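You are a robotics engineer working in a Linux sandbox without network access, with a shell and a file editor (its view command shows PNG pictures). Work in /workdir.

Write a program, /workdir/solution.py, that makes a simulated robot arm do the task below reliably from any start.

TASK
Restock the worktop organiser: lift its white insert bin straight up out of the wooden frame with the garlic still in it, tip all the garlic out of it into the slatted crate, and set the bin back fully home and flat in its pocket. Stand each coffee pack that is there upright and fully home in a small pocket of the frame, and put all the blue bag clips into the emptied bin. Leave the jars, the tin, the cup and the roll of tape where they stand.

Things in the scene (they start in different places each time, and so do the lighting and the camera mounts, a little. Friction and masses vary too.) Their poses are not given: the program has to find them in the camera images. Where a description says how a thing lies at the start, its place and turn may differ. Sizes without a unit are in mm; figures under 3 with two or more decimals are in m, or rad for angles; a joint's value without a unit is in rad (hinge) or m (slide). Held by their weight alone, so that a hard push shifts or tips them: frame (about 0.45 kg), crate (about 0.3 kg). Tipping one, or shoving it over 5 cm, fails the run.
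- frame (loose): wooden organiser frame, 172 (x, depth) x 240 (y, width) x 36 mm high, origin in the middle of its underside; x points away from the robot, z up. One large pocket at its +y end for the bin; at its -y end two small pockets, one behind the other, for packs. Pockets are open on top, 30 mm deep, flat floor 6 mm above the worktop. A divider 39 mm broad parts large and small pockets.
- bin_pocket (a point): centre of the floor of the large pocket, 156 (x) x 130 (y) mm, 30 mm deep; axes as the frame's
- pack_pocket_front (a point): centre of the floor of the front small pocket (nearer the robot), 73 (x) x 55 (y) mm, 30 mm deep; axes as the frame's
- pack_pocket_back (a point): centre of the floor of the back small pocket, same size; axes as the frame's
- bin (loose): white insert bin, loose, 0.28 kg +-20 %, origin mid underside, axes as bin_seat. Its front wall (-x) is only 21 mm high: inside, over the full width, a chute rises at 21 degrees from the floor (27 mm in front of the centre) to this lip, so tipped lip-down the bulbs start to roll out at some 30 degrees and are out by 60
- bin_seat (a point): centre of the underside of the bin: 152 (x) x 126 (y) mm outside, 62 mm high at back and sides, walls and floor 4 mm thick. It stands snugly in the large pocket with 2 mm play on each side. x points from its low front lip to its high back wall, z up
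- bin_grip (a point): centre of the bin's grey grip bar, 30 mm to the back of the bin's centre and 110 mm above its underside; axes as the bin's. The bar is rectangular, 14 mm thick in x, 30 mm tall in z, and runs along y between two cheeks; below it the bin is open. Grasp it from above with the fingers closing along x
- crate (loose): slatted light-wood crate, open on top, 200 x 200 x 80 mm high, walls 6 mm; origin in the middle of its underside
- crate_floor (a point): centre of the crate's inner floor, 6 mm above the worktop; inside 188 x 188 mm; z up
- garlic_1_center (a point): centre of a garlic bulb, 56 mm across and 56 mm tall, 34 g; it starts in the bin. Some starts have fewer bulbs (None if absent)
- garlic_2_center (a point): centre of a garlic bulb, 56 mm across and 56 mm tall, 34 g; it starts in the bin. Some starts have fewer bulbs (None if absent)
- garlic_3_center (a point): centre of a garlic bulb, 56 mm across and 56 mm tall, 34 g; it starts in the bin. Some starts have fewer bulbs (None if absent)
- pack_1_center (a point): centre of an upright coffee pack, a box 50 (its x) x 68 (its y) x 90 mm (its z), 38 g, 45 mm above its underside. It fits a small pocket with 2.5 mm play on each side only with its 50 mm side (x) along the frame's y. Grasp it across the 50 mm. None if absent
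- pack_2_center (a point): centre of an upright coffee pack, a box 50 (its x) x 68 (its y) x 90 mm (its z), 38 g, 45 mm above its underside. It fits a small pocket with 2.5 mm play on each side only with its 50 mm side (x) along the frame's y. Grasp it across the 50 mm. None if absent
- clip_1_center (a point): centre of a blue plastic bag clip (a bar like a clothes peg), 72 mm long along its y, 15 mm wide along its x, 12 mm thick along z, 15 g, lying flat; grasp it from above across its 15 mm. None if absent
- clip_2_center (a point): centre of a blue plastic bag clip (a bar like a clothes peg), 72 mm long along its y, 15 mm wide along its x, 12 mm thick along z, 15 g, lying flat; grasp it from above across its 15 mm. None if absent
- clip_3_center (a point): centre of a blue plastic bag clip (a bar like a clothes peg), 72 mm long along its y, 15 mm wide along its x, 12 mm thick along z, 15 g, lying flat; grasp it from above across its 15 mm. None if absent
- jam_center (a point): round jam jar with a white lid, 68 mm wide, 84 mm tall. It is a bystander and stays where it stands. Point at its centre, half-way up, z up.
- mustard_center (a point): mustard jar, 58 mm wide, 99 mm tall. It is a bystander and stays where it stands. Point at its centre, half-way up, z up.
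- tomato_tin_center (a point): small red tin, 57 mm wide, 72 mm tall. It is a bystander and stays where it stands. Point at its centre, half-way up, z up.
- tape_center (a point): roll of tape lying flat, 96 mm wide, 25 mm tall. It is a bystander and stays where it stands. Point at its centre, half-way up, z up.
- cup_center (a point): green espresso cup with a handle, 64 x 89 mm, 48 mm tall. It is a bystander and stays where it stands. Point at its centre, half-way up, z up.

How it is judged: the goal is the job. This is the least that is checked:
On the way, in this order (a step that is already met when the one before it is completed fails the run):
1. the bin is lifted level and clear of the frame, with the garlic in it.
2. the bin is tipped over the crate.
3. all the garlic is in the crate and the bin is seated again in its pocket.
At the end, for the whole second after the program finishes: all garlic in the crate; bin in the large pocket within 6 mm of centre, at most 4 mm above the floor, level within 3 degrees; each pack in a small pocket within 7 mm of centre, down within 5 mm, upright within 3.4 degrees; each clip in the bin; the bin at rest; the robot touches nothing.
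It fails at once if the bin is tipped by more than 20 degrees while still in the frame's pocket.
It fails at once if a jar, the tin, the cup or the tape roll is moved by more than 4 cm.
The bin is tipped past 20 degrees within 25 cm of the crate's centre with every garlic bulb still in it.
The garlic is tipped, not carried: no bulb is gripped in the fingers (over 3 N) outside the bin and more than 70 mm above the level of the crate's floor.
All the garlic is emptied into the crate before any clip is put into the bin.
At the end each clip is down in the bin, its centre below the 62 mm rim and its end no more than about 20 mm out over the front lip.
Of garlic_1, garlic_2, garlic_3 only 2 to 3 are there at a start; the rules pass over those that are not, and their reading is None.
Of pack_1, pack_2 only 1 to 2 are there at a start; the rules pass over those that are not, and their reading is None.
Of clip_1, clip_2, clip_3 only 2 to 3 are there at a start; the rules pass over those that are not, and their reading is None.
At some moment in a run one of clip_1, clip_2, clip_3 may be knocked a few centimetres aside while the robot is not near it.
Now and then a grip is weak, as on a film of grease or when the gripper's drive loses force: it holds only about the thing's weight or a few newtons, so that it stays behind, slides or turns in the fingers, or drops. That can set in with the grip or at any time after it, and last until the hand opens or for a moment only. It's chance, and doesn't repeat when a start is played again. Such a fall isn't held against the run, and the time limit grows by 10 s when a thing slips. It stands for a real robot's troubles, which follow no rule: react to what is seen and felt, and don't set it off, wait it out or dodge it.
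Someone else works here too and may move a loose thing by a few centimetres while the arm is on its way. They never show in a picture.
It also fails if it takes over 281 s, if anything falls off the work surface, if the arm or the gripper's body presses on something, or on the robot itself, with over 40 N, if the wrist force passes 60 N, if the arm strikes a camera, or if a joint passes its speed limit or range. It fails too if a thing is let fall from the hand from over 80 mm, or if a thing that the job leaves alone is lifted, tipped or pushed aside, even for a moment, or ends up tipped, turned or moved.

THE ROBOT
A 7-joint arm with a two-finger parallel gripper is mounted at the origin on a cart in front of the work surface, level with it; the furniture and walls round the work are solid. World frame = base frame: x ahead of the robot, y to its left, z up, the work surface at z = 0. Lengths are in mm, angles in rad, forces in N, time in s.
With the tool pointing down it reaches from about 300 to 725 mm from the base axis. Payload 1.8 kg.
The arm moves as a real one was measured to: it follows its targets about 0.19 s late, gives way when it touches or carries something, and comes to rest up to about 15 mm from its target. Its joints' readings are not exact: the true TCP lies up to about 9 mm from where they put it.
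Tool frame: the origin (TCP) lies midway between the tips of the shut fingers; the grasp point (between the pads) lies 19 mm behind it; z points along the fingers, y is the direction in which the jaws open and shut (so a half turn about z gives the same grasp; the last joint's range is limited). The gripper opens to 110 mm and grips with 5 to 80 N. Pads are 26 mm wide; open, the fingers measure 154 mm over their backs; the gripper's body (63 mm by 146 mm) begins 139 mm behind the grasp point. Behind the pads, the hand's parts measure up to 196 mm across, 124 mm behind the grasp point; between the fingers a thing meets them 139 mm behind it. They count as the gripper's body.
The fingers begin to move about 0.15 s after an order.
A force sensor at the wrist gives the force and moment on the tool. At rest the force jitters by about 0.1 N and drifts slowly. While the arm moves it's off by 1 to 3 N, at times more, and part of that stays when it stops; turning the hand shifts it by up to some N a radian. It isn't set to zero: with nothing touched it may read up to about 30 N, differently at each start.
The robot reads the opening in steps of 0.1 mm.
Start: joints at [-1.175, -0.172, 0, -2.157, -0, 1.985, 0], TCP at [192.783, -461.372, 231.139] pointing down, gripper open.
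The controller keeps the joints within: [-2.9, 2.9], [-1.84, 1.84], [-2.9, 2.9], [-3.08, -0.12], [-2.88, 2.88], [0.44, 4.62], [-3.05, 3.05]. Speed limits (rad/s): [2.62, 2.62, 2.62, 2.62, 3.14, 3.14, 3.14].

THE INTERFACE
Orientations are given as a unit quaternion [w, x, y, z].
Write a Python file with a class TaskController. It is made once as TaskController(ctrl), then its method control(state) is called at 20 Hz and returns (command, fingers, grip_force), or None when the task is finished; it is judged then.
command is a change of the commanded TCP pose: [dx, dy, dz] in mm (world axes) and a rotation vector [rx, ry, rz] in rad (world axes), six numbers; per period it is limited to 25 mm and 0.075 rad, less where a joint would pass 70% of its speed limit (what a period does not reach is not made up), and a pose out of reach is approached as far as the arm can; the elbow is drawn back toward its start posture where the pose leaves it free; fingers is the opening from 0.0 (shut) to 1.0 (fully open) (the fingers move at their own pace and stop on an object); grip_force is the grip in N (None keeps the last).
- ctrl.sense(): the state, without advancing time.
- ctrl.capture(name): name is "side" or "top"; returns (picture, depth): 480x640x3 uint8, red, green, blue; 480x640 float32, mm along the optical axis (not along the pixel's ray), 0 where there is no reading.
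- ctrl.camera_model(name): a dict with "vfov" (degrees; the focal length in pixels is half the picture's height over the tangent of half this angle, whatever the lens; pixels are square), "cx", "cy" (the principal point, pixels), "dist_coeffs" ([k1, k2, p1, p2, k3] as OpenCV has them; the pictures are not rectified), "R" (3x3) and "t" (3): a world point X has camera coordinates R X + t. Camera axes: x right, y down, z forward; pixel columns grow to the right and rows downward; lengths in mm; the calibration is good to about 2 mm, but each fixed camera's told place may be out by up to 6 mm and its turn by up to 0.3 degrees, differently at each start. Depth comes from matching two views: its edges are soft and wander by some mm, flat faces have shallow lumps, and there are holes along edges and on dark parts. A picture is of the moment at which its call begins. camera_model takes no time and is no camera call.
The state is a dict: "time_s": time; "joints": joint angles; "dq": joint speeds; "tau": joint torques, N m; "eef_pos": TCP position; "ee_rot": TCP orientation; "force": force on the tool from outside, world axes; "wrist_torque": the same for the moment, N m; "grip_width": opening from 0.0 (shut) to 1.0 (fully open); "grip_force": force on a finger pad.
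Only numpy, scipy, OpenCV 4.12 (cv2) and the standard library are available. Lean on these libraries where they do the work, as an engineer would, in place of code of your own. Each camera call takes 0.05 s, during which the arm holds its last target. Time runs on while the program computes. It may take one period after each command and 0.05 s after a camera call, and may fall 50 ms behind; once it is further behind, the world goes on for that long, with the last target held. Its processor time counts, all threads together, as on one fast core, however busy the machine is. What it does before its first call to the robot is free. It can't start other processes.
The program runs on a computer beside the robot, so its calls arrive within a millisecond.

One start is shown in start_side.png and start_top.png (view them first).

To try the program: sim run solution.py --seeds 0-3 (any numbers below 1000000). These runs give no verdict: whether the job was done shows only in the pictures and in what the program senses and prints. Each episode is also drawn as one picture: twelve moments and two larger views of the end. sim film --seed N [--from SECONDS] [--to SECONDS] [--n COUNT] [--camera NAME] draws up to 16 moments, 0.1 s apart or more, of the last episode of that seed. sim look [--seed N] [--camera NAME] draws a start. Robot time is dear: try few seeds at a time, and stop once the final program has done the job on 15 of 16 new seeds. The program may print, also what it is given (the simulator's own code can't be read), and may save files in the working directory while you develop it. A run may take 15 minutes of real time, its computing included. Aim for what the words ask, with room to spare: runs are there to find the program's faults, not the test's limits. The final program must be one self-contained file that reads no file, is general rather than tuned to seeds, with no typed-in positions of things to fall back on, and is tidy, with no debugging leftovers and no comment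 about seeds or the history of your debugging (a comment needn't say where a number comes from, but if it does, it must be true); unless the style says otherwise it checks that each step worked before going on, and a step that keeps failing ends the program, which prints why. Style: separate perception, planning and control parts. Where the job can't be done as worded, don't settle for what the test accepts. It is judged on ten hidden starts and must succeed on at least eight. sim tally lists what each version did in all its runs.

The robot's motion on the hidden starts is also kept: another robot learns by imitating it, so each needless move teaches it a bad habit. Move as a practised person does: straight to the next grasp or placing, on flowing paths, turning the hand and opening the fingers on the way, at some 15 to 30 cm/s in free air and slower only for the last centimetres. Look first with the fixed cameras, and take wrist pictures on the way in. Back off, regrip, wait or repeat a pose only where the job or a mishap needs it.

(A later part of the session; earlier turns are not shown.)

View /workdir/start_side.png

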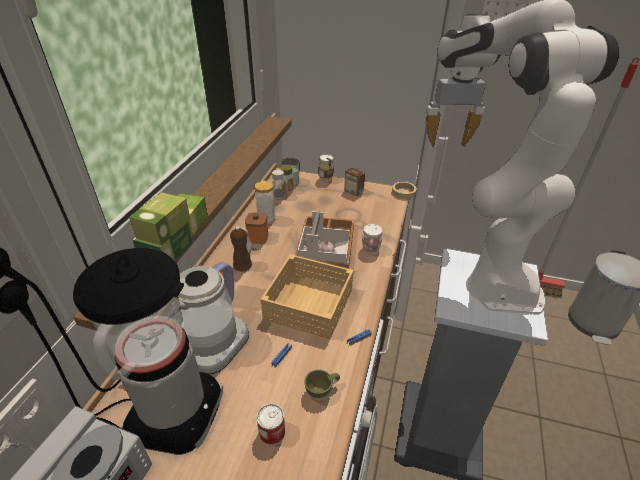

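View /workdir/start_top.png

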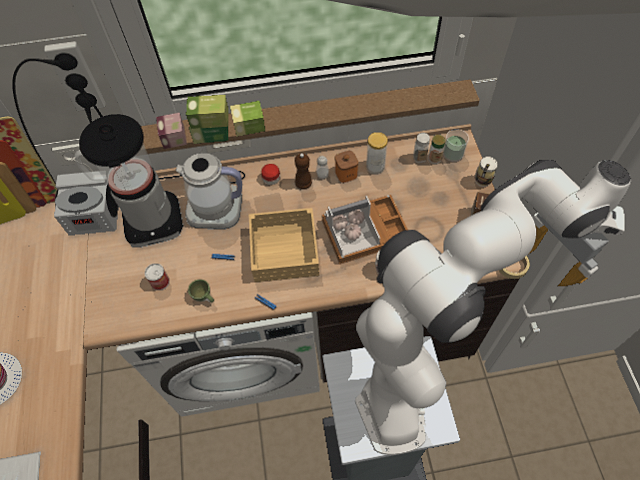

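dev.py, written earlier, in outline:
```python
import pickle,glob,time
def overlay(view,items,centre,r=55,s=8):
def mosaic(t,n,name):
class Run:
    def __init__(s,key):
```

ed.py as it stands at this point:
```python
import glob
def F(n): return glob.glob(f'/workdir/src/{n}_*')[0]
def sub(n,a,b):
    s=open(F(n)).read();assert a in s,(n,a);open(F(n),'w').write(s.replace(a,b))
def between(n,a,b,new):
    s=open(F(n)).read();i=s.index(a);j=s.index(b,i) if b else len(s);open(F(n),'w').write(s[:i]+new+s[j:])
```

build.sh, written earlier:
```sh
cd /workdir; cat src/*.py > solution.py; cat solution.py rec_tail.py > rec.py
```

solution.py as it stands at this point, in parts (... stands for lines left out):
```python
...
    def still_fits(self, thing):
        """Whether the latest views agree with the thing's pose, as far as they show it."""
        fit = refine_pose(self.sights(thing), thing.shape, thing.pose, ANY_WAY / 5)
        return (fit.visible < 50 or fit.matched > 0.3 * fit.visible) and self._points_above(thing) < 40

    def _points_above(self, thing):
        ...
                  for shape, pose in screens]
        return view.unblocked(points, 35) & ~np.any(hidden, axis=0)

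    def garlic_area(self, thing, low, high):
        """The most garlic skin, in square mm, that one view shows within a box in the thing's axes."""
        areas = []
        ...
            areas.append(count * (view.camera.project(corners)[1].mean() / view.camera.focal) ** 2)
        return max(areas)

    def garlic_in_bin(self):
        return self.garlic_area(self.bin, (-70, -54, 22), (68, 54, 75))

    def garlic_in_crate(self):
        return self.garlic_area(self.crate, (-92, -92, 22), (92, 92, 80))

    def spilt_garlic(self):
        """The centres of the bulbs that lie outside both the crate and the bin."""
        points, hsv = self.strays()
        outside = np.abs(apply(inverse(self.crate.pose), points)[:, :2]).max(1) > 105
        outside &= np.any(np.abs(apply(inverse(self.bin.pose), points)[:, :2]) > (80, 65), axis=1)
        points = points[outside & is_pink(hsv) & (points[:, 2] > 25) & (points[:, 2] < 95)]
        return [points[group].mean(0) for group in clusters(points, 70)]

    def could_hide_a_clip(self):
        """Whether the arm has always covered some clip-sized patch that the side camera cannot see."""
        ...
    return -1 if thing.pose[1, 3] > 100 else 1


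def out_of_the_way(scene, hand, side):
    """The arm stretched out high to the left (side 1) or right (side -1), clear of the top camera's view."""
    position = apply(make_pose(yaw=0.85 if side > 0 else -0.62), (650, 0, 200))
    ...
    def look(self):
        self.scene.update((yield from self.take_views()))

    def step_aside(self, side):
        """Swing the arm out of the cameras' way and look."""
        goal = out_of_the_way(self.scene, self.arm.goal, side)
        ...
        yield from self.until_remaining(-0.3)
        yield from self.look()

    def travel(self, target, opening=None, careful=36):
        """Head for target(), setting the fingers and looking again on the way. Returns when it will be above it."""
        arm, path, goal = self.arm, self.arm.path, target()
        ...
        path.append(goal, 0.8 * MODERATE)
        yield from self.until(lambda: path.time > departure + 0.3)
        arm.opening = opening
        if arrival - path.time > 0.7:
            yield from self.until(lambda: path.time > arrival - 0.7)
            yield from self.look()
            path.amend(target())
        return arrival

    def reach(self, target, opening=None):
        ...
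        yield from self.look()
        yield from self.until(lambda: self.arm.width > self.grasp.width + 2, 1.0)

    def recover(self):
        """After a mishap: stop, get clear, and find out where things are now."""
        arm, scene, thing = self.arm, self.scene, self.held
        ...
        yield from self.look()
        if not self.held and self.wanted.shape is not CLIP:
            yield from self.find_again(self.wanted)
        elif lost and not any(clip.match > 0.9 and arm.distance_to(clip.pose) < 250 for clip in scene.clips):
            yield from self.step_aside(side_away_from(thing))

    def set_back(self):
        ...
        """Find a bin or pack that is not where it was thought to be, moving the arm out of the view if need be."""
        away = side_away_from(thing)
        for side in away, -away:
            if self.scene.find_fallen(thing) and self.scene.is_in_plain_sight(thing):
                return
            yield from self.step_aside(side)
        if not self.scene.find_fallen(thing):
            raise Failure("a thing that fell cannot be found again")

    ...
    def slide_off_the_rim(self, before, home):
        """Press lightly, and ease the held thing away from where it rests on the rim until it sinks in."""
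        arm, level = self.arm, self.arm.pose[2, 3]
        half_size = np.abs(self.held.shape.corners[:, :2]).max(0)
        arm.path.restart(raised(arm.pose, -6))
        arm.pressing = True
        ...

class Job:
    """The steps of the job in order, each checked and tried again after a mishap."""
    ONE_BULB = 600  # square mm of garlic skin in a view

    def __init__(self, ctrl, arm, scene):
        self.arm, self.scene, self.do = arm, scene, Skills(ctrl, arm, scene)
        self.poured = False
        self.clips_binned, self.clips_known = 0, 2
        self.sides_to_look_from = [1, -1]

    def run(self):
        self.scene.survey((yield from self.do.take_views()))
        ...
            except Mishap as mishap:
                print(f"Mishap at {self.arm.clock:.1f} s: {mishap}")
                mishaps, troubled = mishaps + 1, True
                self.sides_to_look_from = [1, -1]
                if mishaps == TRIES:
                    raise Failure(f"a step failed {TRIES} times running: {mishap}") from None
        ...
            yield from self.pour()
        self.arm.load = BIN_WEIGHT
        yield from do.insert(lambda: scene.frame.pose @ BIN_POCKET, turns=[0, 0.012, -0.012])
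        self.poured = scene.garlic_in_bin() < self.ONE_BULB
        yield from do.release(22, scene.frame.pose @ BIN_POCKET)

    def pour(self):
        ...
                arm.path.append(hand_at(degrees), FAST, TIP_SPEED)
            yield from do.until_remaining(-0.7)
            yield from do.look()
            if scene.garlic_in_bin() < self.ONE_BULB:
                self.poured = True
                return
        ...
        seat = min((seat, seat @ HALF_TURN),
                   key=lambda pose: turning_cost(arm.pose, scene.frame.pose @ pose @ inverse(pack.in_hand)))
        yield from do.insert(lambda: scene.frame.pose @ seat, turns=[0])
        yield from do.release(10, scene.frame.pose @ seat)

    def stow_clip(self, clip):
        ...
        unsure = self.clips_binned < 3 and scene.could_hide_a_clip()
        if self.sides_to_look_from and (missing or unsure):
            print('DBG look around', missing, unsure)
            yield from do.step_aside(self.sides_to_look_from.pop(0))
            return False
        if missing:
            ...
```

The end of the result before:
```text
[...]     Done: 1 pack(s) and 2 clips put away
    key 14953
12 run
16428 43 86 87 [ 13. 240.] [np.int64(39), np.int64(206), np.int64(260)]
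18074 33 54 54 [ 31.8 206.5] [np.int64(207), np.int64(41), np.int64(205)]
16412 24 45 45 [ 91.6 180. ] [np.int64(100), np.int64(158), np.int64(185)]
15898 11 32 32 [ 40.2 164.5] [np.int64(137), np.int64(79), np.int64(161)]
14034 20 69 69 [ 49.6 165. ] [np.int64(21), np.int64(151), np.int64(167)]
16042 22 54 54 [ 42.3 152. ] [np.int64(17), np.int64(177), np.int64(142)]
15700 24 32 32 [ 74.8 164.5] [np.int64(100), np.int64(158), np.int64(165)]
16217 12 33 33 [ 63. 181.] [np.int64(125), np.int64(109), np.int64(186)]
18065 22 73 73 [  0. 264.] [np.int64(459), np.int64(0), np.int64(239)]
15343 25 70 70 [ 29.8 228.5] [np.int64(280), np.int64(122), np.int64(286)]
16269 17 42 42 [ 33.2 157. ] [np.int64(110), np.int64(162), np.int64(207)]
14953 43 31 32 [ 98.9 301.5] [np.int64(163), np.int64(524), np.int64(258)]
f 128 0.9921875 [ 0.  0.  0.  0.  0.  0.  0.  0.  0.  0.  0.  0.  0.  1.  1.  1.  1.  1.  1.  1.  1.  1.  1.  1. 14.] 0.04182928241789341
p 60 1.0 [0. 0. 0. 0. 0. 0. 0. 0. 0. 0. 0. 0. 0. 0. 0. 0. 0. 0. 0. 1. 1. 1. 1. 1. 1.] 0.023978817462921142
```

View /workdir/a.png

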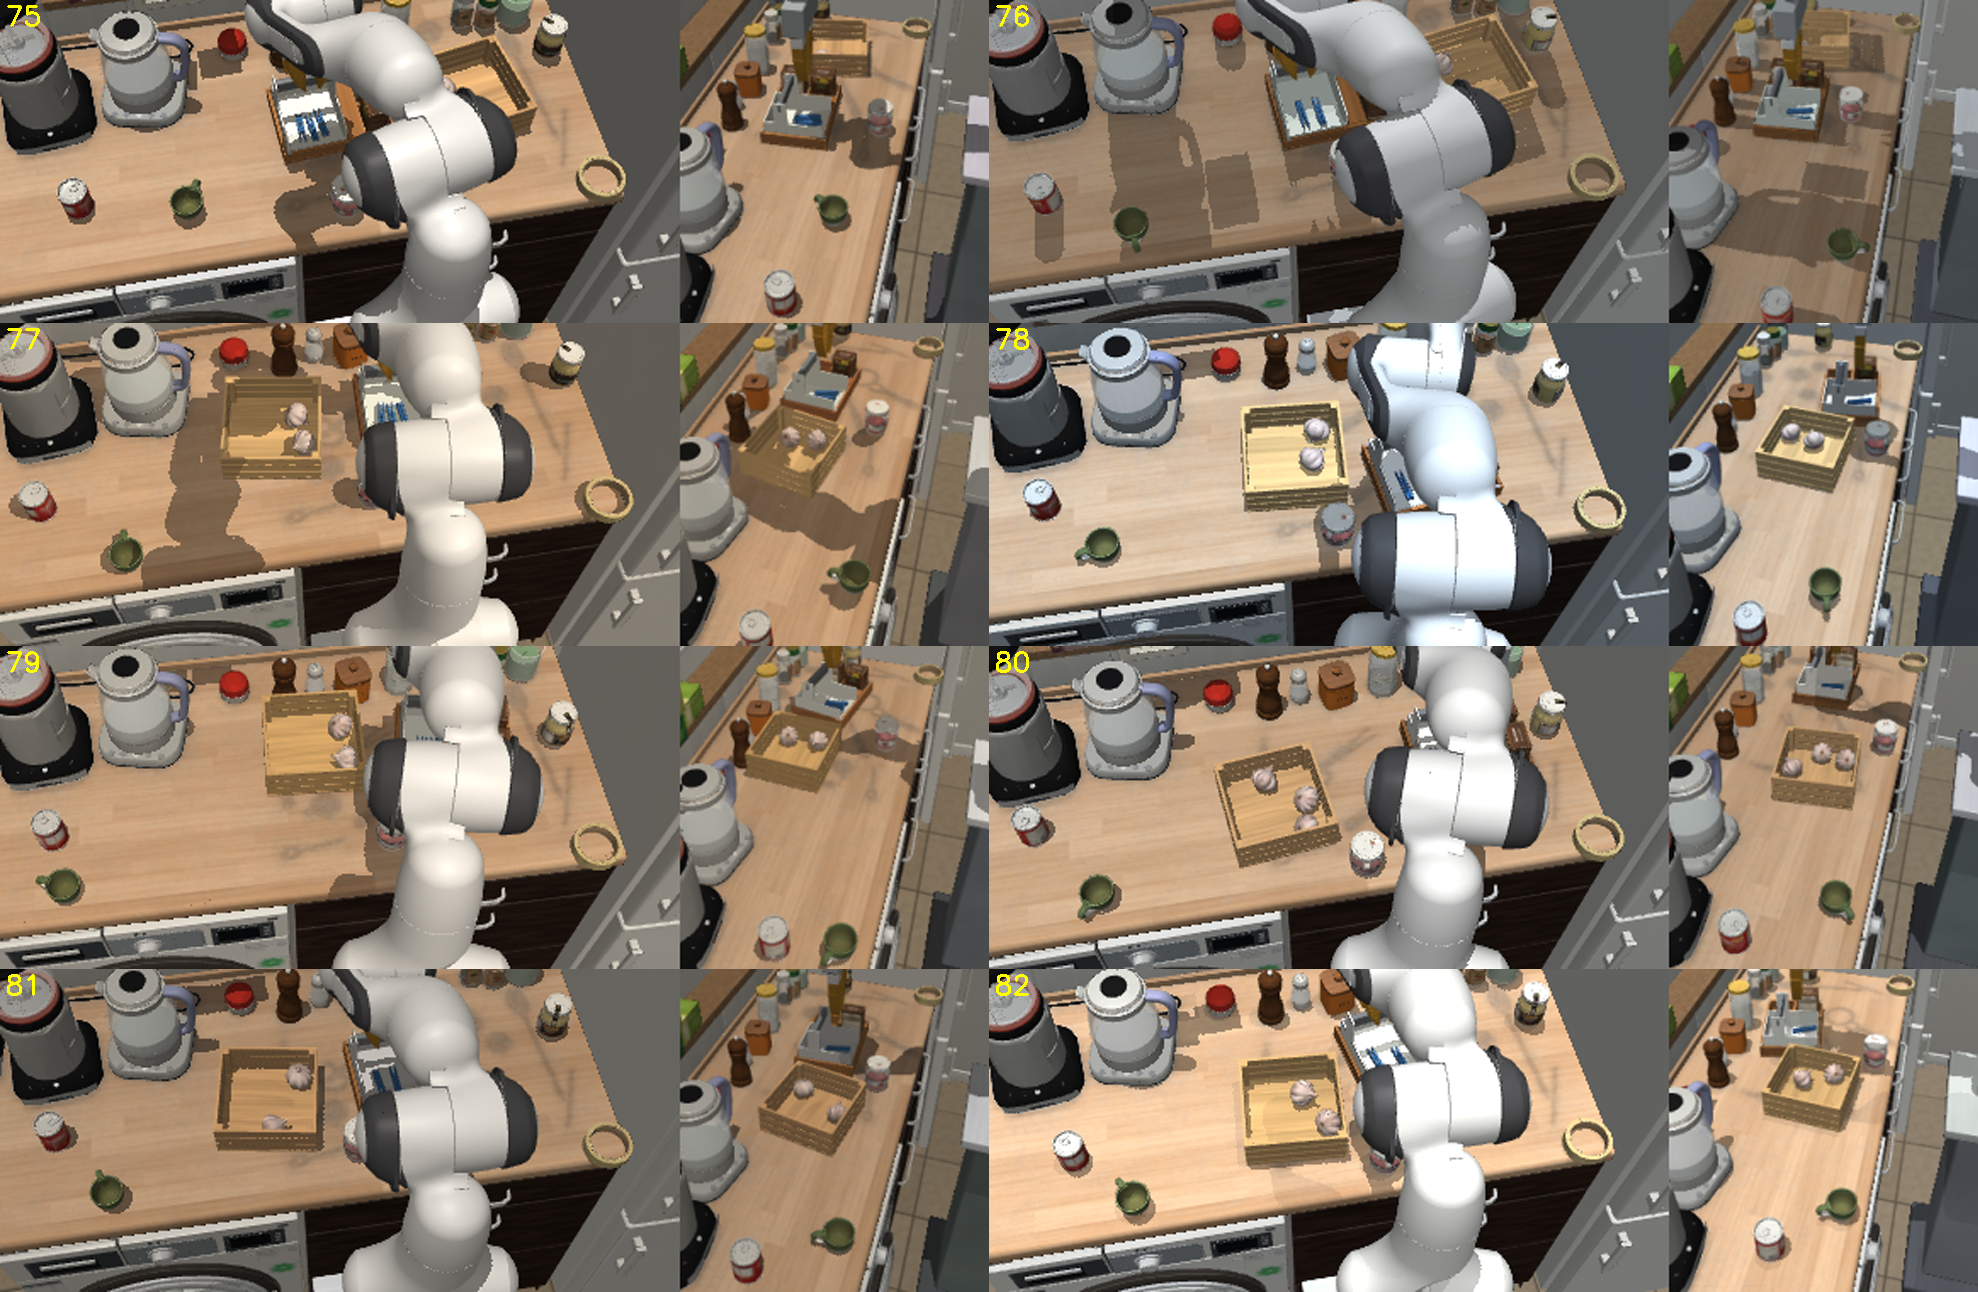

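```bash
cd /workdir && python - <<'E'
from dev import *
r=Run('16428');T=[]
C=[x[1] for t,l in zip(r.times,r.looks) if t<54 for x in l[2] if x[0]=='CLIP'][-1]
for k in range(len(r.times)):
  if 52<r.times[k]<68:
    sc=r.scene(k);print('%.1f'%r.times[k],[(c.pose[:3,3],c.match) for c in sc.clips],r.cal.hand_pose(sc.views[0].joints)[:3,3]);T+=[overlay(v,[(CLIP,C)],C[:3,3],40,5) for v in sc.views]
mosaic(T[:16],4,'a.png')
E
```

View /workdir/a.png

```text
53.4 [(array([ 490.07, -465.14,    6.  ]), 1)] [554.06 106.76  24.94]
56.1 [(array([ 491.08, -442.58,    6.  ]), np.float64(0.3311582535013606))] [ 524.4  -268.09  117.05]
56.9 [] [ 505.82 -420.5    68.34]
58.0 [] [ 505.57 -424.79  107.55]
59.1 [] [ 505.04 -424.79  170.12]
62.5 [(array([ 513.67, -427.63,    6.  ]), 1)] [444.41 245.98 193.63]
63.5 [(array([ 513.68, -427.73,    6.  ]), 1)] [424.63 464.46 201.6 ]
67.0 [(array([ 513.63, -427.65,    6.  ]), 1)] [ 489.35 -190.37  131.84]
67.8 [(array([ 513.63, -427.65,    6.  ]), 0.85)] [ 504.55 -376.15  106.77]
```

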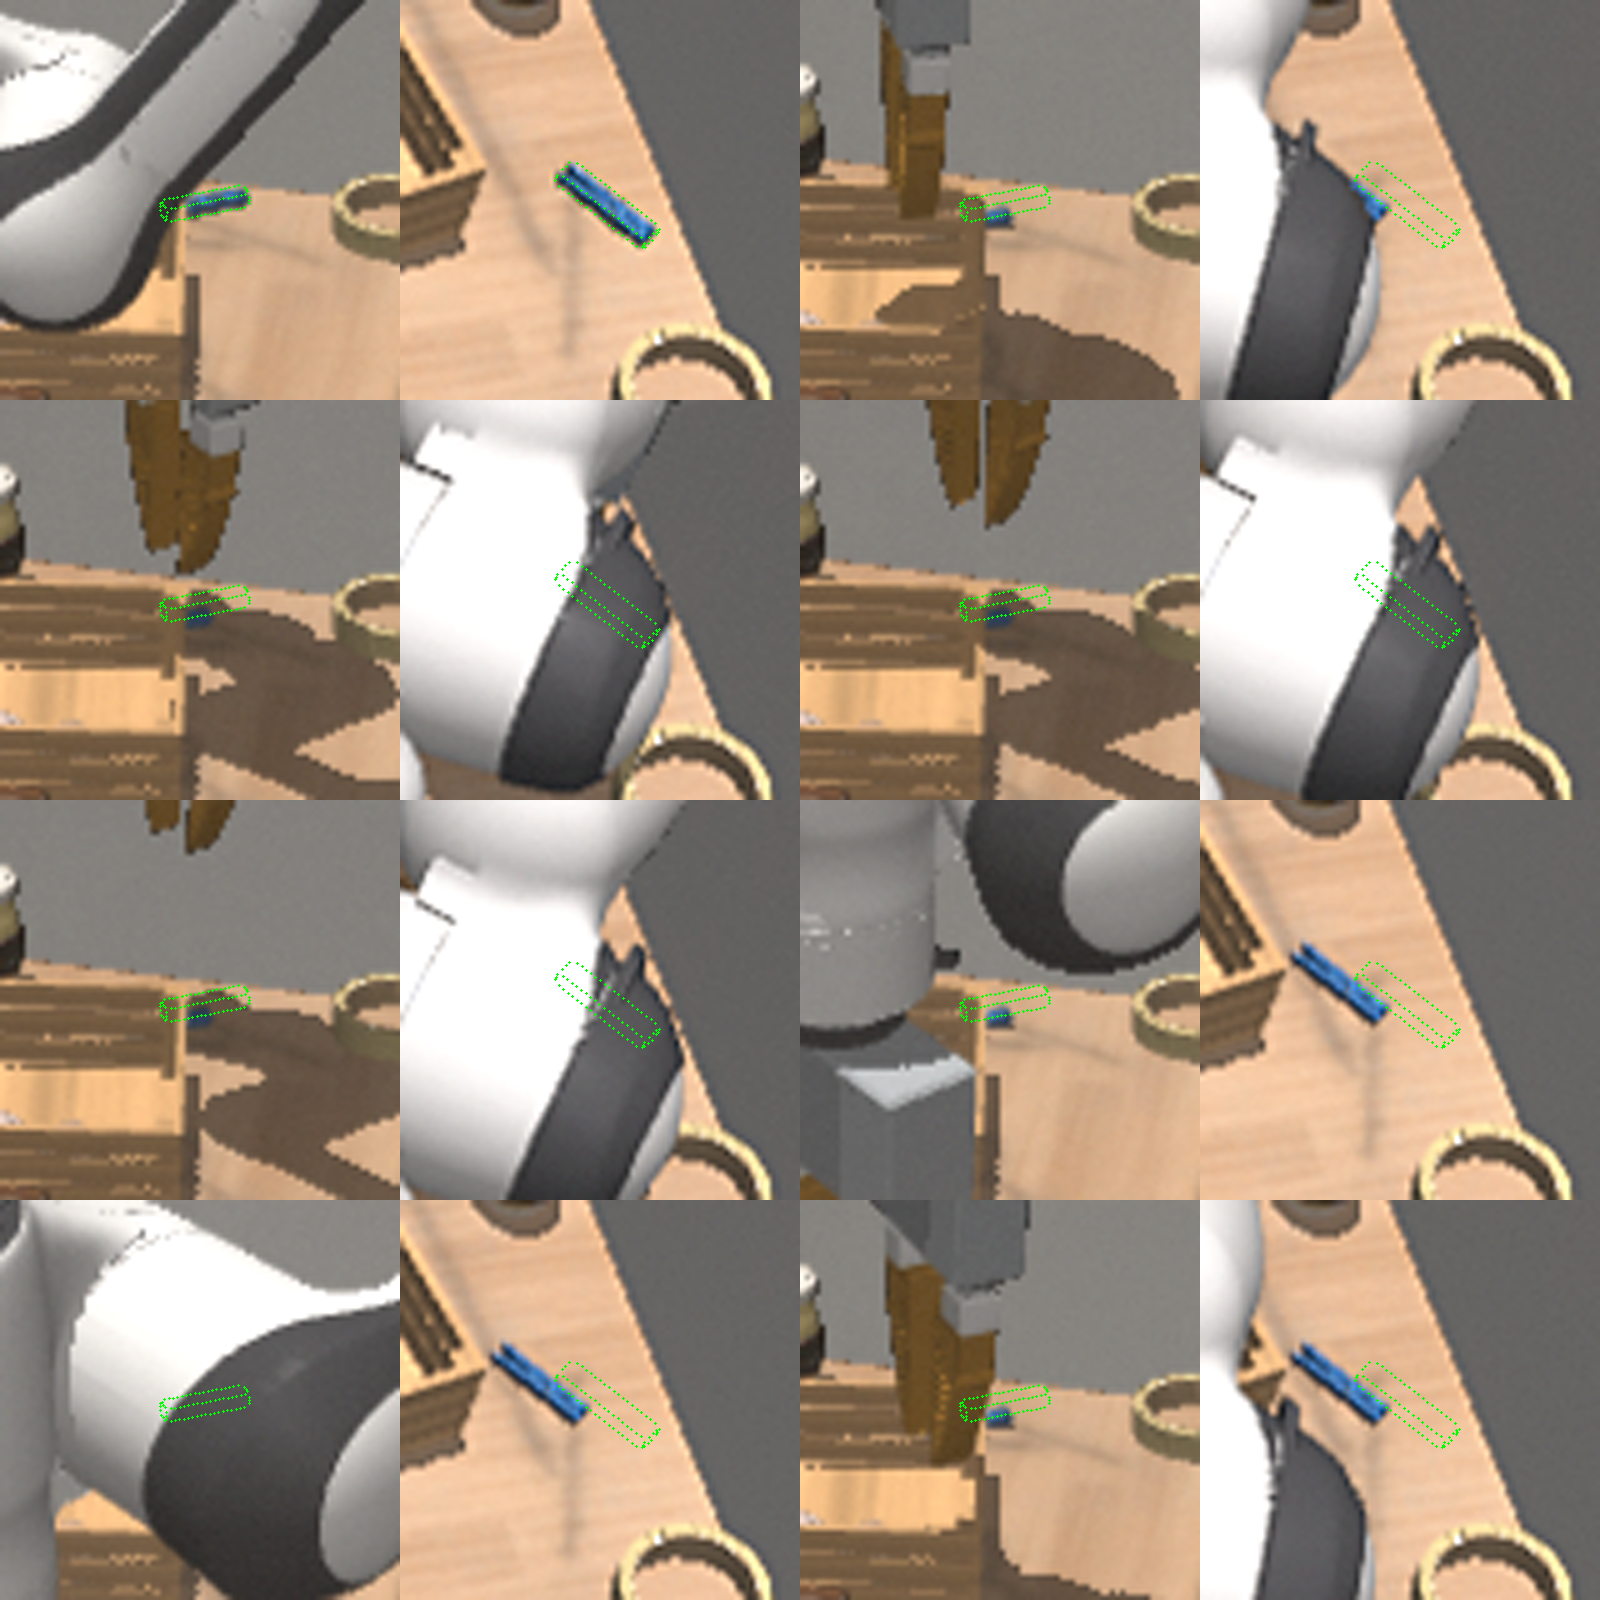

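```bash
cd /workdir && python - <<'E'
from ed import *
import re
between(4,"def out_of_the_way",None,'''def way_aside(scene, hand, side):
    """Stages of a high swing to the left (side 1) or right (side -1), which clears the top camera's view."""
    start, end = np.arctan2(hand[1, 3], hand[0, 3]), 0.85 if side > 0 else -0.62
    for azimuth in np.linspace(start, end, 2 + int(abs(end - start) / 0.3))[1:]:
        position = apply(make_pose(yaw=azimuth), (650, 0, 200))
        hand = handier(scene, hand, make_pose(position, to_coordinates(hand)[3], 0, np.pi))
        yield hand


''')
between(6,"    def step_aside","    def travel",'''    def step_aside(self, side, sees_enough):
        """Swing the arm out of the cameras' way, no further than is needed, and look."""
        for stage in way_aside(self.scene, self.arm.goal, side):
            yield from self.travel(lambda: stage, careful=0)
            yield from self.until_remaining(0.2)
            yield from self.look()
            if sees_enough():
                break
        yield from self.until_remaining(-0.4)
        yield from self.look()

''')
sub(6,"""        elif lost and not any(clip.match > 0.9 and arm.distance_to(clip.pose) < 250 for clip in scene.clips):
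            yield from self.step_aside(side_away_from(thing))""","""        elif lost and not scene.shows_a_whole_clip(thing):
            yield from self.step_aside(side_away_from(thing), lambda: scene.shows_a_whole_clip(thing))""")
sub(6,"            yield from self.step_aside(side)\n","            yield from self.step_aside(side, lambda: found and self.scene.is_in_plain_sight(thing))\n")
sub(6,"            if self.scene.find_fallen(thing) and self.scene.is_in_plain_sight(thing):","            found = self.scene.find_fallen(thing)\n            if found and self.scene.is_in_plain_sight(thing):")
sub(6,"do.step_aside(self.sides_to_look_from.pop(0))","do.step_aside(self.sides_to_look_from.pop(0), scene.shows_a_whole_clip)")
sub(6,"""                self.sides_to_look_from = [1, -1]
                if""","""                away = side_away_from(self.do.wanted)
                self.sides_to_look_from = [away, -away]
                if""")
sub(3,"    def garlic_area",'''    def shows_a_whole_clip(self, near=None):
        """Whether a loose clip is in full view; if a thing is given, in its neighbourhood."""
        return any(clip.match > 0.9 and (near is None or np.linalg.norm((clip.pose - near.pose)[:2, 3]) < 220)
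                   for clip in self.clips)

    def garlic_area''')
sub(3,"self._points_above(thing) < 40","self._points_above(thing) < 50")
sub(6,"""        if arrival - path.time > 0.7:
            yield from self.until(lambda: path.time > arrival - 0.7)
            yield from self.look()
            path.amend(target())
""","""        for lead in [0.7] if self.held else [1.5, 0.7]:
            if arrival - path.time > lead:
                yield from self.until(lambda: path.time > arrival - lead)
                yield from self.look()
                path.amend(target())
""")
sub(6,"    def recover(self):",'''    def leave_in_pocket(self, gap, home):
        thing = self.held
        yield from self.release(gap, home)
        if not self.scene.still_fits(thing):
            raise Mishap("it is not down in its pocket")

    def recover(self):''')
sub(6,"do.release(22, scene","do.leave_in_pocket(22, scene");sub(6,"do.release(10, scene","do.leave_in_pocket(10, scene")
s=open(F(6)).read();open(F(6),'w').write(re.sub(r" *print\('DBG.*\n","",s))
between(3,"    def garlic_area","    def spilt_garlic",'''    def garlic_in_bin(self):
        """Whether either view shows a bulb's worth of garlic skin inside the bin."""
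        low, high, one_bulb = (-70, -54, 22), (68, 54, 75), 600
        for view in self.views:
            pose = self.pose_in(view, self.bin)
            corners = apply(pose, box(*zip(low, high)))
            points, hsv = view.cloud(corners.min(0), corners.max(0))
            local = apply(inverse(pose), points)
            count = (is_pink(hsv) & np.all((local > low) & (local < high), axis=1)).sum()
            if count * (view.camera.project(corners)[1].mean() / view.camera.focal) ** 2 > one_bulb:
                return True
        return False

''')
sub(6,"    ONE_BULB = 600  # square mm of garlic skin in a view\n","")
sub(6,"self.poured = scene.garlic_in_bin() < self.ONE_BULB","self.poured = not scene.garlic_in_bin()")
sub(6,"if scene.garlic_in_bin() < self.ONE_BULB:","if not scene.garlic_in_bin():")
sub(6,"        half_size = np.abs(self.held","        print(f\"Caught on the rim at {arm.clock:.1f} s; easing it in\")\n        half_size = np.abs(self.held")
E
sh build.sh; awk 'length>120{print FILENAME": "FNR": "length}' src/*.py; python -m pyflakes solution.py; cat src/3_scene.py | sed -n '95,330p'; cat src/4_planning.py
```

```text
src/1_geometry.py: 244: 121
src/4_planning.py: 194: 121
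class Thing:
    """A shape with its latest pose; in the hand, its pose in tool axes as well."""
    DRIFT = np.diag(np.square([0.15] * 3 + [0.001] * 3))

    def __init__(self, shape, pose, match=0.0):
        self.shape, self.pose, self.match = shape, pose, match
        self.in_hand = None
        self.covariance = 400 * self.DRIFT

    def disturbed(self):
        self.covariance = self.covariance + 40 * self.DRIFT

    def blend(self, fit):
        """Average a fit with the earlier ones, unless it shows that the thing has moved."""
        surprise = twist_between(self.pose, fit.pose)
        covariance = self.covariance + self.DRIFT
        weight = np.linalg.inv(covariance + fit.covariance)
        if surprise @ weight @ surprise > 20:
            self.pose, self.covariance = fit.pose, 4 * fit.covariance
        else:
            self.pose = displaced(self.pose, covariance @ weight @ surprise)
            self.covariance = covariance - covariance @ weight @ covariance


class Scene:
    """What is known of the worktop, kept up to date from pairs of views."""
    NEARBY = twist_grid((16, 9), (16, 9), FIXED, FIXED, FIXED, (0.08, 7))
    SHOVED = twist_grid((48, 25), (48, 25), FIXED, FIXED, FIXED, (0.12, 7))
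    PACK_SHOVED = twist_grid((48, 25), (48, 25), FIXED, FIXED, FIXED, (0.2, 5))
    TUMBLED = twist_grid((7, 5), (7, 5), (7, 5), (0.1, 5), (0.1, 5), (0.1, 5))
    SLIPPED = twist_grid(FIXED, (30, 17), (30, 17), (0.36, 19), FIXED, FIXED)
    GRIP_FREEDOM = np.array([0.25, 1.5, 1.5, 0.015, 0.003, 0.002])
    HAND_FREEDOM = [0.4] * 3 + [0.001] * 3

    def __init__(self, calibration):
        self.calibration = calibration
        self.frame = self.bin = self.crate = None
        self.packs, self.clips, self.views = [], [], []
        self.bin_is_home, self.clip_in_hand = True, False
        self.unseen = np.ones(len(CELL_CENTRES), bool)
        self.fixtures = self.tall_fixtures = np.zeros((0, 3))

    def things(self):
        return [thing for thing in (self.frame, self.bin, self.crate, *self.packs) if thing]

    def pose_in(self, view, thing):
        return thing.pose if thing.in_hand is None else self.calibration.hand_pose(view.joints) @ thing.in_hand

    def sights(self, *targets):
        """Each view with the known things that may hide the targets in it."""
        return [(view, [(view.hand_shape, self.calibration.hand_pose(view.joints))]
                 + [(t.shape, self.pose_in(view, t)) for t in self.things() if t not in targets])
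                for view in self.views]

    def taken(self, thing):
        """Note that the hand has gripped the thing."""
        if thing is self.bin:
            self.bin_is_home = False
            self.frame.disturbed()
        elif thing.shape is CLIP:
            self.clips.remove(thing)
            self.clip_in_hand = True

    def let_go(self, thing, pose):
        thing.pose, thing.in_hand, self.clip_in_hand = pose, None, False
        thing.disturbed()
        self._note_if_bin_is_home()

    def _note_if_bin_is_home(self):
        offset = twist_between(self.frame.pose @ BIN_POCKET, self.bin.pose)
        self.bin_is_home = bool(np.all(np.abs(offset) < (6, 6, 4, 0.04, 0.04, 0.06)))

    def survey(self, views):
        """Find everything from scratch."""
        self.views = views
        self._calibrate_on_worktop()
        points, _ = merged_cloud(views, 15, 140)
        bands = [(18, 48), (50, 80), (100, 140)]
        guesses = outline_matches(points, ORGANISER.points, np.arange(-0.9, 0.91, 0.1), bands)
        self.frame = Thing(FRAME, self._acquire("organiser", ORGANISER, guesses))
        self.bin = Thing(BIN, self.frame.pose @ BIN_POCKET)
        guesses = outline_matches(points, CRATE.points, np.arange(-0.8, 0.8, 0.1), [(50, 90)])
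        self.crate = Thing(CRATE, self._acquire("crate", CRATE, guesses))
        self._calibrate_on_hand(views[0], twist_grid((12, 9), (12, 9), (12, 9), FIXED, FIXED, FIXED))
        self.add_new_packs()
        self.update(views)
        points, _ = merged_cloud(views, 16, 200)
        points = points[self._unexplained(points, 16)]
        crowded = cKDTree(points).query(points, k=5, distance_upper_bound=11)[0][:, -1] < 11
        self.fixtures = points[crowded]
        tall = np.r_[AREA_LOW + (40, -40), 120], np.r_[AREA_HIGH + 100, 560]
        self.tall_fixtures = np.vstack([view.cloud(*tall)[0][::8] for view in views])
        self.tall_fixtures = self.tall_fixtures[self._unexplained(self.tall_fixtures, 25)]

    def update(self, views):
        """Follow every known thing in a new pair of views."""
        self.views = views
        for view in views:
            self._calibrate_on_hand(view)
        for view, slack in zip(views, (30, 250)):
            self.unseen[self.unseen] = ~view.unblocked(CELL_CENTRES[self.unseen] + 8 * UP, slack)
        stowed, was = [pack for pack in self.packs if self.pocket_of(pack) is not None], self.frame.pose
        self._follow(self.frame, self.SHOVED, stowed + [self.bin] * self.bin_is_home)
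        for pack in stowed:
            pack.pose = self.frame.pose @ inverse(was) @ pack.pose
        self._follow(self.crate, self.SHOVED)
        if self.bin_is_home:
            play = [0.3, 0.3, 1e-3, 1e-6, 1e-6, 0.002]
            self.bin.pose = refine_pose(self.sights(self.bin), BIN, self.frame.pose @ BIN_POCKET, play).pose
        elif self.bin.in_hand is None:
            self._follow(self.bin, self.SHOVED)
        for pack in self.packs:
            if pack.in_hand is None and pack not in stowed:
                self._follow(pack, self.PACK_SHOVED)
        for thing in self.things():
            if thing.in_hand is not None:
                self._follow_in_hand(thing)
        self._find_clips()
        if self.frame.match > 0.6:
            rows = [EdgeScan(v, FRAME, self.frame.pose, screens, 2).rows() for v, screens in self.sights(self.frame)]
            # A standing thing shows the same errors in every picture, so a repeated look counts for little.
            self.calibration.absorb([r._replace(weights=r.weights / 8) for r in rows], self.frame.pose, ON_WORKTOP)

    def _calibrate_on_worktop(self):
        for view in self.views:
            points, _ = view.cloud(np.r_[AREA_LOW + 60, -25], np.r_[AREA_HIGH - 60, 25])
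            points = points[np.abs(points[:, 2] - np.median(points[:, 2])) < 8][::15]
            self.calibration.absorb([plane_rows(view.camera, points, UP, points[:, 2], 0.6)], np.eye(4), [1e-6] * 6)

    def _calibrate_on_hand(self, view, search=None):
        pose = seen_at = self.calibration.hand_pose(view.joints)
        screens = [(t.shape, self.pose_in(view, t)) for t in self.things()]
        if search is not None:
            seen_at, _ = search_pose([(view, screens)], view.hand_shape, pose, search)
        edges = EdgeScan(view, view.hand_shape, seen_at, screens, 2.5).rows()
        edges = edges._replace(residuals=edges.residuals + edges.gradients @ (seen_at - pose)[:3, 3])
        side = np.sign(apply(inverse(pose), view.camera.eye)[0])
        face = apply(pose, (24.5 * side, 0, -192))
        points, _ = view.cloud(face - 70, face + 70)
        local = (points - face) @ pose[:3, :3]
        on_face = np.all(np.abs(local) < (14, 55, 22), axis=1)
        depths = plane_rows(view.camera, points[on_face], side * pose[:3, 0], side * local[on_face, 0], 2.0)
        self.calibration.absorb([edges, depths], pose, self.HAND_FREEDOM, view.joints)

    def _acquire(self, name, shape, guesses):
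        """The pose of a large thing, after fitting it in each view alone to bring the cameras to agree."""
        fits = [(sight, best_fit([sight], shape, guesses, self.NEARBY)) for sight in self.sights()]
        fits = [(sight, fit) for sight, fit in fits if fit.matched > max(30, 0.4 * fit.visible)]
        if not fits:
            raise Failure(f"the {name} was not found")
        pose, row_sets = max((fit for _, fit in fits), key=lambda fit: fit.matched).pose, []
        for (view, screens), fit in fits:
            rows = EdgeScan(view, shape, fit.pose, screens, 2).rows()
            shift = twist_jacobian(rows.points, rows.gradients, pose[:3, 3]) @ twist_between(pose, fit.pose)
            row_sets.append(rows._replace(residuals=rows.residuals + shift))
        self.calibration.absorb(row_sets, pose, ON_WORKTOP)
        return best_fit(self.sights(), shape, [pose], self.NEARBY).pose

    def _follow(self, thing, wide_search, riders=()):
        """Refit a standing thing; if it no longer fits as it did, look for it further round."""
        sights, upright = self.sights(thing), tilt_of(thing.pose) < 0.01
        fit = refine_pose(sights, thing.shape, thing.pose, (ON_WORKTOP if upright else ANY_WAY) / 4)
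        if upright and fit.matched < max(0.6, 0.88 * thing.match) * fit.visible:
            sights = self.sights(thing, *riders)
            guess = best_fit(sights, ORGANISER if self.bin in riders else thing.shape, [thing.pose], wide_search).pose
            carried = [(rider.shape, guess @ inverse(thing.pose) @ rider.pose) for rider in riders]
            moved = refine_pose([(view, screens + carried) for view, screens in sights], thing.shape, guess, ON_WORKTOP)
            if moved.matched > 1.15 * fit.matched + 8:
                fit = moved
        thing.match = fit.matched / (fit.visible + 5)
        if fit.matched >= max(25, 0.4 * fit.visible):
            thing.blend(fit)

    def _follow_in_hand(self, thing):
        """Refit a thing held by its x faces, which can slide and turn between the pads."""
        hand = self.calibration.hand_pose(self.views[-1].joints)
        sights = []
        for view, screens in self.sights(thing):
            travel = hand @ inverse(self.calibration.hand_pose(view.joints))
            sights.append((view.moved(travel), [(shape, travel @ pose) for shape, pose in screens]))
        thing.pose = hand @ thing.in_hand
        if abs(thing.in_hand[1, 0]) < 0.9:
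            return
        fit = refine_pose(sights, thing.shape, thing.pose, self.GRIP_FREEDOM)
        if fit.matched < 0.62 * fit.visible:
            slipped = best_fit(sights, thing.shape, [fit.pose], self.SLIPPED, 2 * self.GRIP_FREEDOM)
            if slipped.matched > 1.15 * fit.matched + 8:
                fit = slipped
        # The bin's place in the hand is known better from its pocket than from a view, unless it has slid.
        doubt = 0 if thing.shape is PACK else 3 if tilt_of(thing.pose) < 0.3 else 10
        change = apply(fit.pose, thing.shape.corners) - apply(thing.pose, thing.shape.corners)
        if fit.matched >= 25 and np.linalg.norm(change, axis=1).mean() > doubt:
            thing.pose, thing.in_hand = fit.pose, inverse(hand) @ fit.pose

    def _unexplained(self, points, margin, without=()):
        """Which points belong to none of the known things."""
        free = np.ones(len(points), bool)
        for thing in set(self.things()) - set(without):
            local, corners = apply(inverse(thing.pose), points), thing.shape.corners
            free &= np.any((local < corners.min(0) - margin) | (local > corners.max(0) + margin), axis=1)
        return free

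    def pocket_of(self, pack):
        """The index of the small pocket in which the pack stands upright and fully home, or None."""
        for index, seat in enumerate(PACK_SEATS):
            offset = apply(inverse(self.frame.pose @ seat), pack.pose[:3, 3])
            if pack.in_hand is None and np.all(np.abs(offset) < (7, 7, 5)) and tilt_of(pack.pose) < 0.06:
                return index
        return None

    def strays(self, without=()):
        """Measured points above the worktop that nothing known accounts for, and their colours."""
        points, hsv = merged_cloud(self.views, 14, 200)
        stray = cKDTree(self.fixtures).query(points, distance_upper_bound=12)[0] > 12
        points, hsv = points[stray], hsv[stray]
        for shape, pose in self.sights(*without)[0][1]:
            stray = shape.distance(pose, points) > 10
            points, hsv = points[stray], hsv[stray]
        return points, hsv

    def find_fallen(self, thing):
        """Find a dropped bin or pack, however it lies. Returns whether that succeeded."""
        points, _ = self.strays([thing])
        points = points[np.linalg.norm((points - thing.pose[:3, 3])[:, :2], axis=1) < 300]
        groups = clusters(points, 40)
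        if not groups:
            return False
        points = points[max(groups, key=len) if thing.shape is PACK else np.concatenate(groups)]
        points = points[::len(points) // 250 + 1]
        if thing.shape is PACK:
            turns = [make_pose((0, 0, 0), yaw, pitch, roll) for yaw in np.arange(0, np.pi, 0.4)
                     for pitch, roll in ((0, 0), (1.57, 0), (0, 1.57), (0.8, 0), (-0.8, 0), (0, 0.8), (0, -0.8))]
        else:
            heading = np.arctan2(-thing.pose[0, 1], thing.pose[1, 1])
            turns = [make_pose((0, 0, 0), heading + yaw, pitch, roll) for yaw in (-1.2, -0.6, 0, 0.6, 1.2)
                     for pitch in (-1.4, -0.9, -0.45, 0, 0.5) for roll in (-0.5, 0, 0.5)]
# =============================================================================
# Planning
# =============================================================================

HEADROOM, SIDE_ROOM = 30.0, 15.0  # in transit
AMPLE_ROOM, LEAST_ROOM = 9.0, 2.0  # round the fingers at a grasp
HALF_TURN = make_pose(yaw=np.pi)
ACROSS_X = make_pose(yaw=np.pi / 2, roll=np.pi)
Grasp = namedtuple("Grasp", "on_thing width opening squeeze clearance", defaults=[np.inf])


def to_coordinates(pose):
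    """Position and Euler angles, the yaw on the branch that the last joint can reach."""
    yaw, pitch, roll = Rotation.from_matrix(pose[:3, :3]).as_euler("ZYX")
    azimuth = np.arctan2(pose[1, 3], pose[0, 3])
    return np.r_[pose[:3, 3], azimuth + wrap(yaw - azimuth), pitch, roll % (2 * np.pi)]


def from_coordinates(coordinates):
    return make_pose(coordinates[:3], *coordinates[3:])


def turning_cost(hand, goal):
    """How far the wrist must turn, with a penalty near the end of its range."""
    yaw = to_coordinates(goal)[3]
    return abs(yaw - to_coordinates(hand)[3]) + 10 * (abs(yaw - np.arctan2(goal[1, 3], goal[0, 3])) > 2.5)


def room_round(shape, pose, points):
    """How far the points stay from the shape, leaving out the nearest two as noise."""
    local = apply(inverse(pose), points)
    near = np.all((local > shape.corners.min(0) - 50) & (local < shape.corners.max(0) + 50), axis=1)
    return np.partition(np.r_[shape.nearest_faces(local[near])[0], 50, 50, 50], 2)[2]


def wrist_room(scene, hand):
    return room_round(WRIST, hand, scene.tall_fixtures)


def handier(scene, hand, goal):
    """The goal or its half turn, whichever the wrist reaches more easily and has room for."""
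    return min((goal, goal @ HALF_TURN),
               key=lambda pose: turning_cost(hand, pose) + np.clip(AMPLE_ROOM - wrist_room(scene, pose), 0, 12) / 2)


def route(scene, start, goal, body):
    """Waypoints of the lowest arch from above the start to above the goal that the body (tool axes) clears."""
    heights = scene.heights(SIDE_ROOM)
    stations = np.linspace(to_coordinates(start), to_coordinates(goal), 50)
    for i, station in enumerate(stations):
        points = apply(from_coordinates(station), body)
        lift = (heights[cells_of(points)] + HEADROOM - points[:, 2]).max()
        station[2] += lift if 0 < i < len(stations) - 1 else max(lift, 0)
    profile = np.r_[np.c_[np.arange(len(stations)), stations[:, 2]], [(0, -1e3), (len(stations) - 1, -1e3)]]
    crests = np.sort(ConvexHull(profile).vertices)[:-2]
    stations[:, 2] = np.interp(np.arange(len(stations)), crests, stations[crests, 2])
    return [from_coordinates(station) for station in stations]


def roomiest_grasp(scene, thing, options):
    """The first of the grasps that leaves the hand ample room, else the best trade of room against lean."""
    others = [apply(t.pose, t.shape.points) for t in scene.things() + scene.clips if t is not thing]
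    obstacles = np.vstack([scene.fixtures[::2]] + others)
    obstacles = obstacles[np.linalg.norm((obstacles - thing.pose[:3, 3]) * (1, 1, 0.5), axis=1) < 120]
    grasps = []
    for option in options:
        hand = thing.pose @ option.on_thing
        fingers = [room_round(hand_shape(gap), hand, obstacles) for gap in (option.opening, option.width)]
        clearance = min(*fingers, wrist_room(scene, handier(scene, hand, hand)))
        grasps.append(option._replace(clearance=min(clearance, AMPLE_ROOM)))
        if clearance > AMPLE_ROOM:
            break
    return max(grasps, key=lambda grasp: grasp.clearance + 15 * tilt_of(grasp.on_thing))


def clip_grasp(scene, clip):
    """Across the clip; near one end, or with the hand leaning away, if something stands close by."""
    return roomiest_grasp(scene, clip, [
        Grasp(make_pose((0, along, 10 * abs(pitch) - 3), 0, pitch) @ ACROSS_X, CLIP_WIDTH, opening, 20)
        for pitch in (0, 0.2, -0.2, 0.4, -0.4) for along in (0, -14, 14, -28, 28) for opening in (40, 26)])


def pack_grasp(scene, pack):
    """Across the pack's width; off-centre or less deep if something stands close by."""
    return roomiest_grasp(scene, pack, [
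        Grasp(make_pose((0, along, height)) @ ACROSS_X, PACK_WIDTH, opening, 25)
        for height in (15, 26) for along in (0, -10, 10) for opening in (74, 62)])


def needs_righting(scene, pack):
    """Whether the pack has fallen over, or stands too close to something to be gripped across its width."""
    return tilt_of(pack.pose) > 0.4 or pack_grasp(scene, pack).clearance < LEAST_ROOM


def free_spot(scene, thing):
    """A roomy place on the worktop for the thing, near it and well within reach."""
    room = CELL * ndimage.distance_transform_edt(scene.bare_cells(0, [thing]).reshape(GRID)).ravel()
    handy = (CELL_CENTRES[:, 0] > 350) & (np.abs(np.linalg.norm(CELL_CENTRES, axis=1) - 530) < 90) & (room > 55)
    if not handy.any():
        raise Failure("there is no free place on the worktop")
    spots = CELL_CENTRES[handy]
    return spots[(np.linalg.norm(spots - thing.pose[:3, 3], axis=1) - 15 * np.minimum(room[handy], 80)).argmin()]


def slanting_grasp(width, lean, depth=8, gap=22):
    """Across a pack's width or length, with the hand leaning away from the pack's own upright."""
    on_pack = make_pose(12 * np.cos(lean) * UP, np.pi / 2 * (width == PACK_LENGTH), 0, lean) @ make_pose(-depth * UP)
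    return Grasp(on_pack @ ACROSS_X, width, width + gap, 40)


def righting_plan(scene, pack, hand, joints):
    """A grasp on a fallen or hemmed-in pack, and the hand's pose that then stands it upright on a free spot.

    If no grasp allows that, the pack is first laid down there in such a way that one does.
    """
    heights, spot = scene.heights(SIDE_ROOM, [pack]), free_spot(scene, pack)

    def suits_the_arm(pose):
        return wrist_room(scene, pose) > 40 and within_reach(pose, joints)

    def is_open(pose):
        body = apply(pose, hand_shape(FULL_OPENING).points)
        return np.all(body[:, 2] > heights[cells_of(body)]) and suits_the_arm(pose)

    leans = sorted((0, 0.25, 0.5, 0.8, 1), key=lambda lean: abs(lean - tilt_of(pack.pose) / 2)) + [1.57, 1.2, 2, 2.4]
    for lean, width, sign in product(leans, (PACK_WIDTH, PACK_LENGTH), (1, -1)):
        grasp = roomiest_grasp(scene, pack, [slanting_grasp(width, sign * lean, *fit) for fit in ((8, 22), (-8, 10))])
        holding = handier(scene, hand, pack.pose @ grasp.on_thing)
        lowest = apply(holding, hand_shape(grasp.opening).corners)[:, 2].min()
        if holding[2, 2] > -0.6 or grasp.clearance < 0 or lowest < 2 or not suits_the_arm(holding):
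            continue
        rest = np.eye(4) if lean <= 1 else ACROSS_X @ inverse(slanting_grasp(width, sign * np.pi / 2).on_thing)
        rest = raised(rest, -2 - apply(rest, PACK.corners)[:, 2].min())
        on_pack = inverse(pack.pose) @ holding
        places = [make_pose(spot, yaw) @ rest for yaw in np.arange(0, 2 * np.pi, 0.4)]
        for place in sorted(places, key=lambda pose: turning_cost(holding, pose @ on_pack)):
            goal, next_hold = place @ on_pack, place @ slanting_grasp(width, sign * 0.8).on_thing
            if is_open(goal) and (lean <= 1 or is_open(handier(scene, goal, next_hold))):
                return grasp, goal
    raise Failure("a pack lies so that the fingers cannot get at it")


def centred_between_pads(in_hand, grasp):
    """A thing's pose in tool axes once the closing pads have centred and squared it."""
    across = (in_hand @ grasp.on_thing)[:3, 1]
    squared = displaced(np.eye(4), np.r_[0, 0, 0, np.cross(across, (0, np.sign(across[1]), 0))]) @ in_hand
    squared[1, 3] -= (squared @ grasp.on_thing)[1, 3]
    return squared


def pouring_frame(scene):
    """The crate's pose, turned so that x points sideways, away from the organiser.

    Tipping the lip towards the robot would fold the arm into itself, so the bin is turned a quarter first.
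    """
    away = np.copysign(np.pi / 2, scene.crate.pose[1, 3] - scene.frame.pose[1, 3])
    return make_pose(scene.crate.pose[:3, 3], away + wrap(yaw_of(scene.crate.pose) - away, np.pi / 2))


def tipped_bin(scene, degrees):
    """The bin's pose at a stage of pouring: its lip low over the crate's middle, its underside clear of the wall."""
    x = np.interp(degrees, (0, 15, 30), (-35, 0, 22))
    z = np.interp(degrees, (0, 15, 30, 65), (CRATE_HEIGHT + HEADROOM + 2, 90, 68, 70))
    return pouring_frame(scene) @ make_pose((x, 0, z), 0, -np.radians(degrees)) @ make_pose(-BIN_TOE)


def bin_grasp(scene, insert):
    """The grip on the bar from which the wrist can make the turn to the crate."""
    options = [make_pose(BIN_BAR - 22 * UP, yaw, 0, np.pi) for yaw in (-np.pi / 2, np.pi / 2)]
    on_bin = max(options, key=lambda option: (tipped_bin(scene, 0) @ option)[0, 0])
    if tilt_of(insert.pose) > 1.25 or wrist_room(scene, insert.pose @ on_bin) < 0:
        raise Failure("the bin has fallen so that its bar cannot be gripped")
    return Grasp(on_bin, BAR_THICKNESS, 44, 60)


def clip_berth(scene, number, forward):
    """Where a clip is let go: side by side with the others, lengthwise in the bin, its end short of the bar."""
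    return scene.bin.pose @ make_pose((-25 - forward, (-17, 17, 0)[number % 3], 24), np.pi / 2)


def crowds_the_bar(scene, hand):
    return apply(inverse(scene.bin.pose), hand[:3, 3])[0] > -10


def free_pack_seat(scene):
    taken = [scene.pocket_of(pack) for pack in scene.packs]
    return next(seat for index, seat in enumerate(PACK_SEATS) if index not in taken)


def next_to_stow(scene, hand):
    """The nearest pack, else the nearest clip; what is hemmed in or half hidden waits for the rest to go."""
    def rank(thing):
        grasp = pack_grasp(scene, thing) if thing.shape is PACK else clip_grasp(scene, thing)
        awkward = grasp.clearance < LEAST_ROOM and tilt_of(thing.pose) < 0.1 or thing.shape is CLIP and thing.match < 0.6
        return awkward, thing.shape is CLIP, np.linalg.norm((thing.pose - hand)[:3, 3])

    return min([pack for pack in scene.packs if scene.pocket_of(pack) is None] + scene.clips, key=rank, default=None)


def side_away_from(thing):
    return -1 if thing.pose[1, 3] > 100 else 1


def way_aside(scene, hand, side):
    """Stages of a high swing to the left (side 1) or right (side -1), which clears the top camera's view."""
    start, end = np.arctan2(hand[1, 3], hand[0, 3]), 0.85 if side > 0 else -0.62
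    for azimuth in np.linspace(start, end, 2 + int(abs(end - start) / 0.3))[1:]:
        position = apply(make_pose(yaw=azimuth), (650, 0, 200))
        hand = handier(scene, hand, make_pose(position, to_coordinates(hand)[3], 0, np.pi))
        yield hand
```

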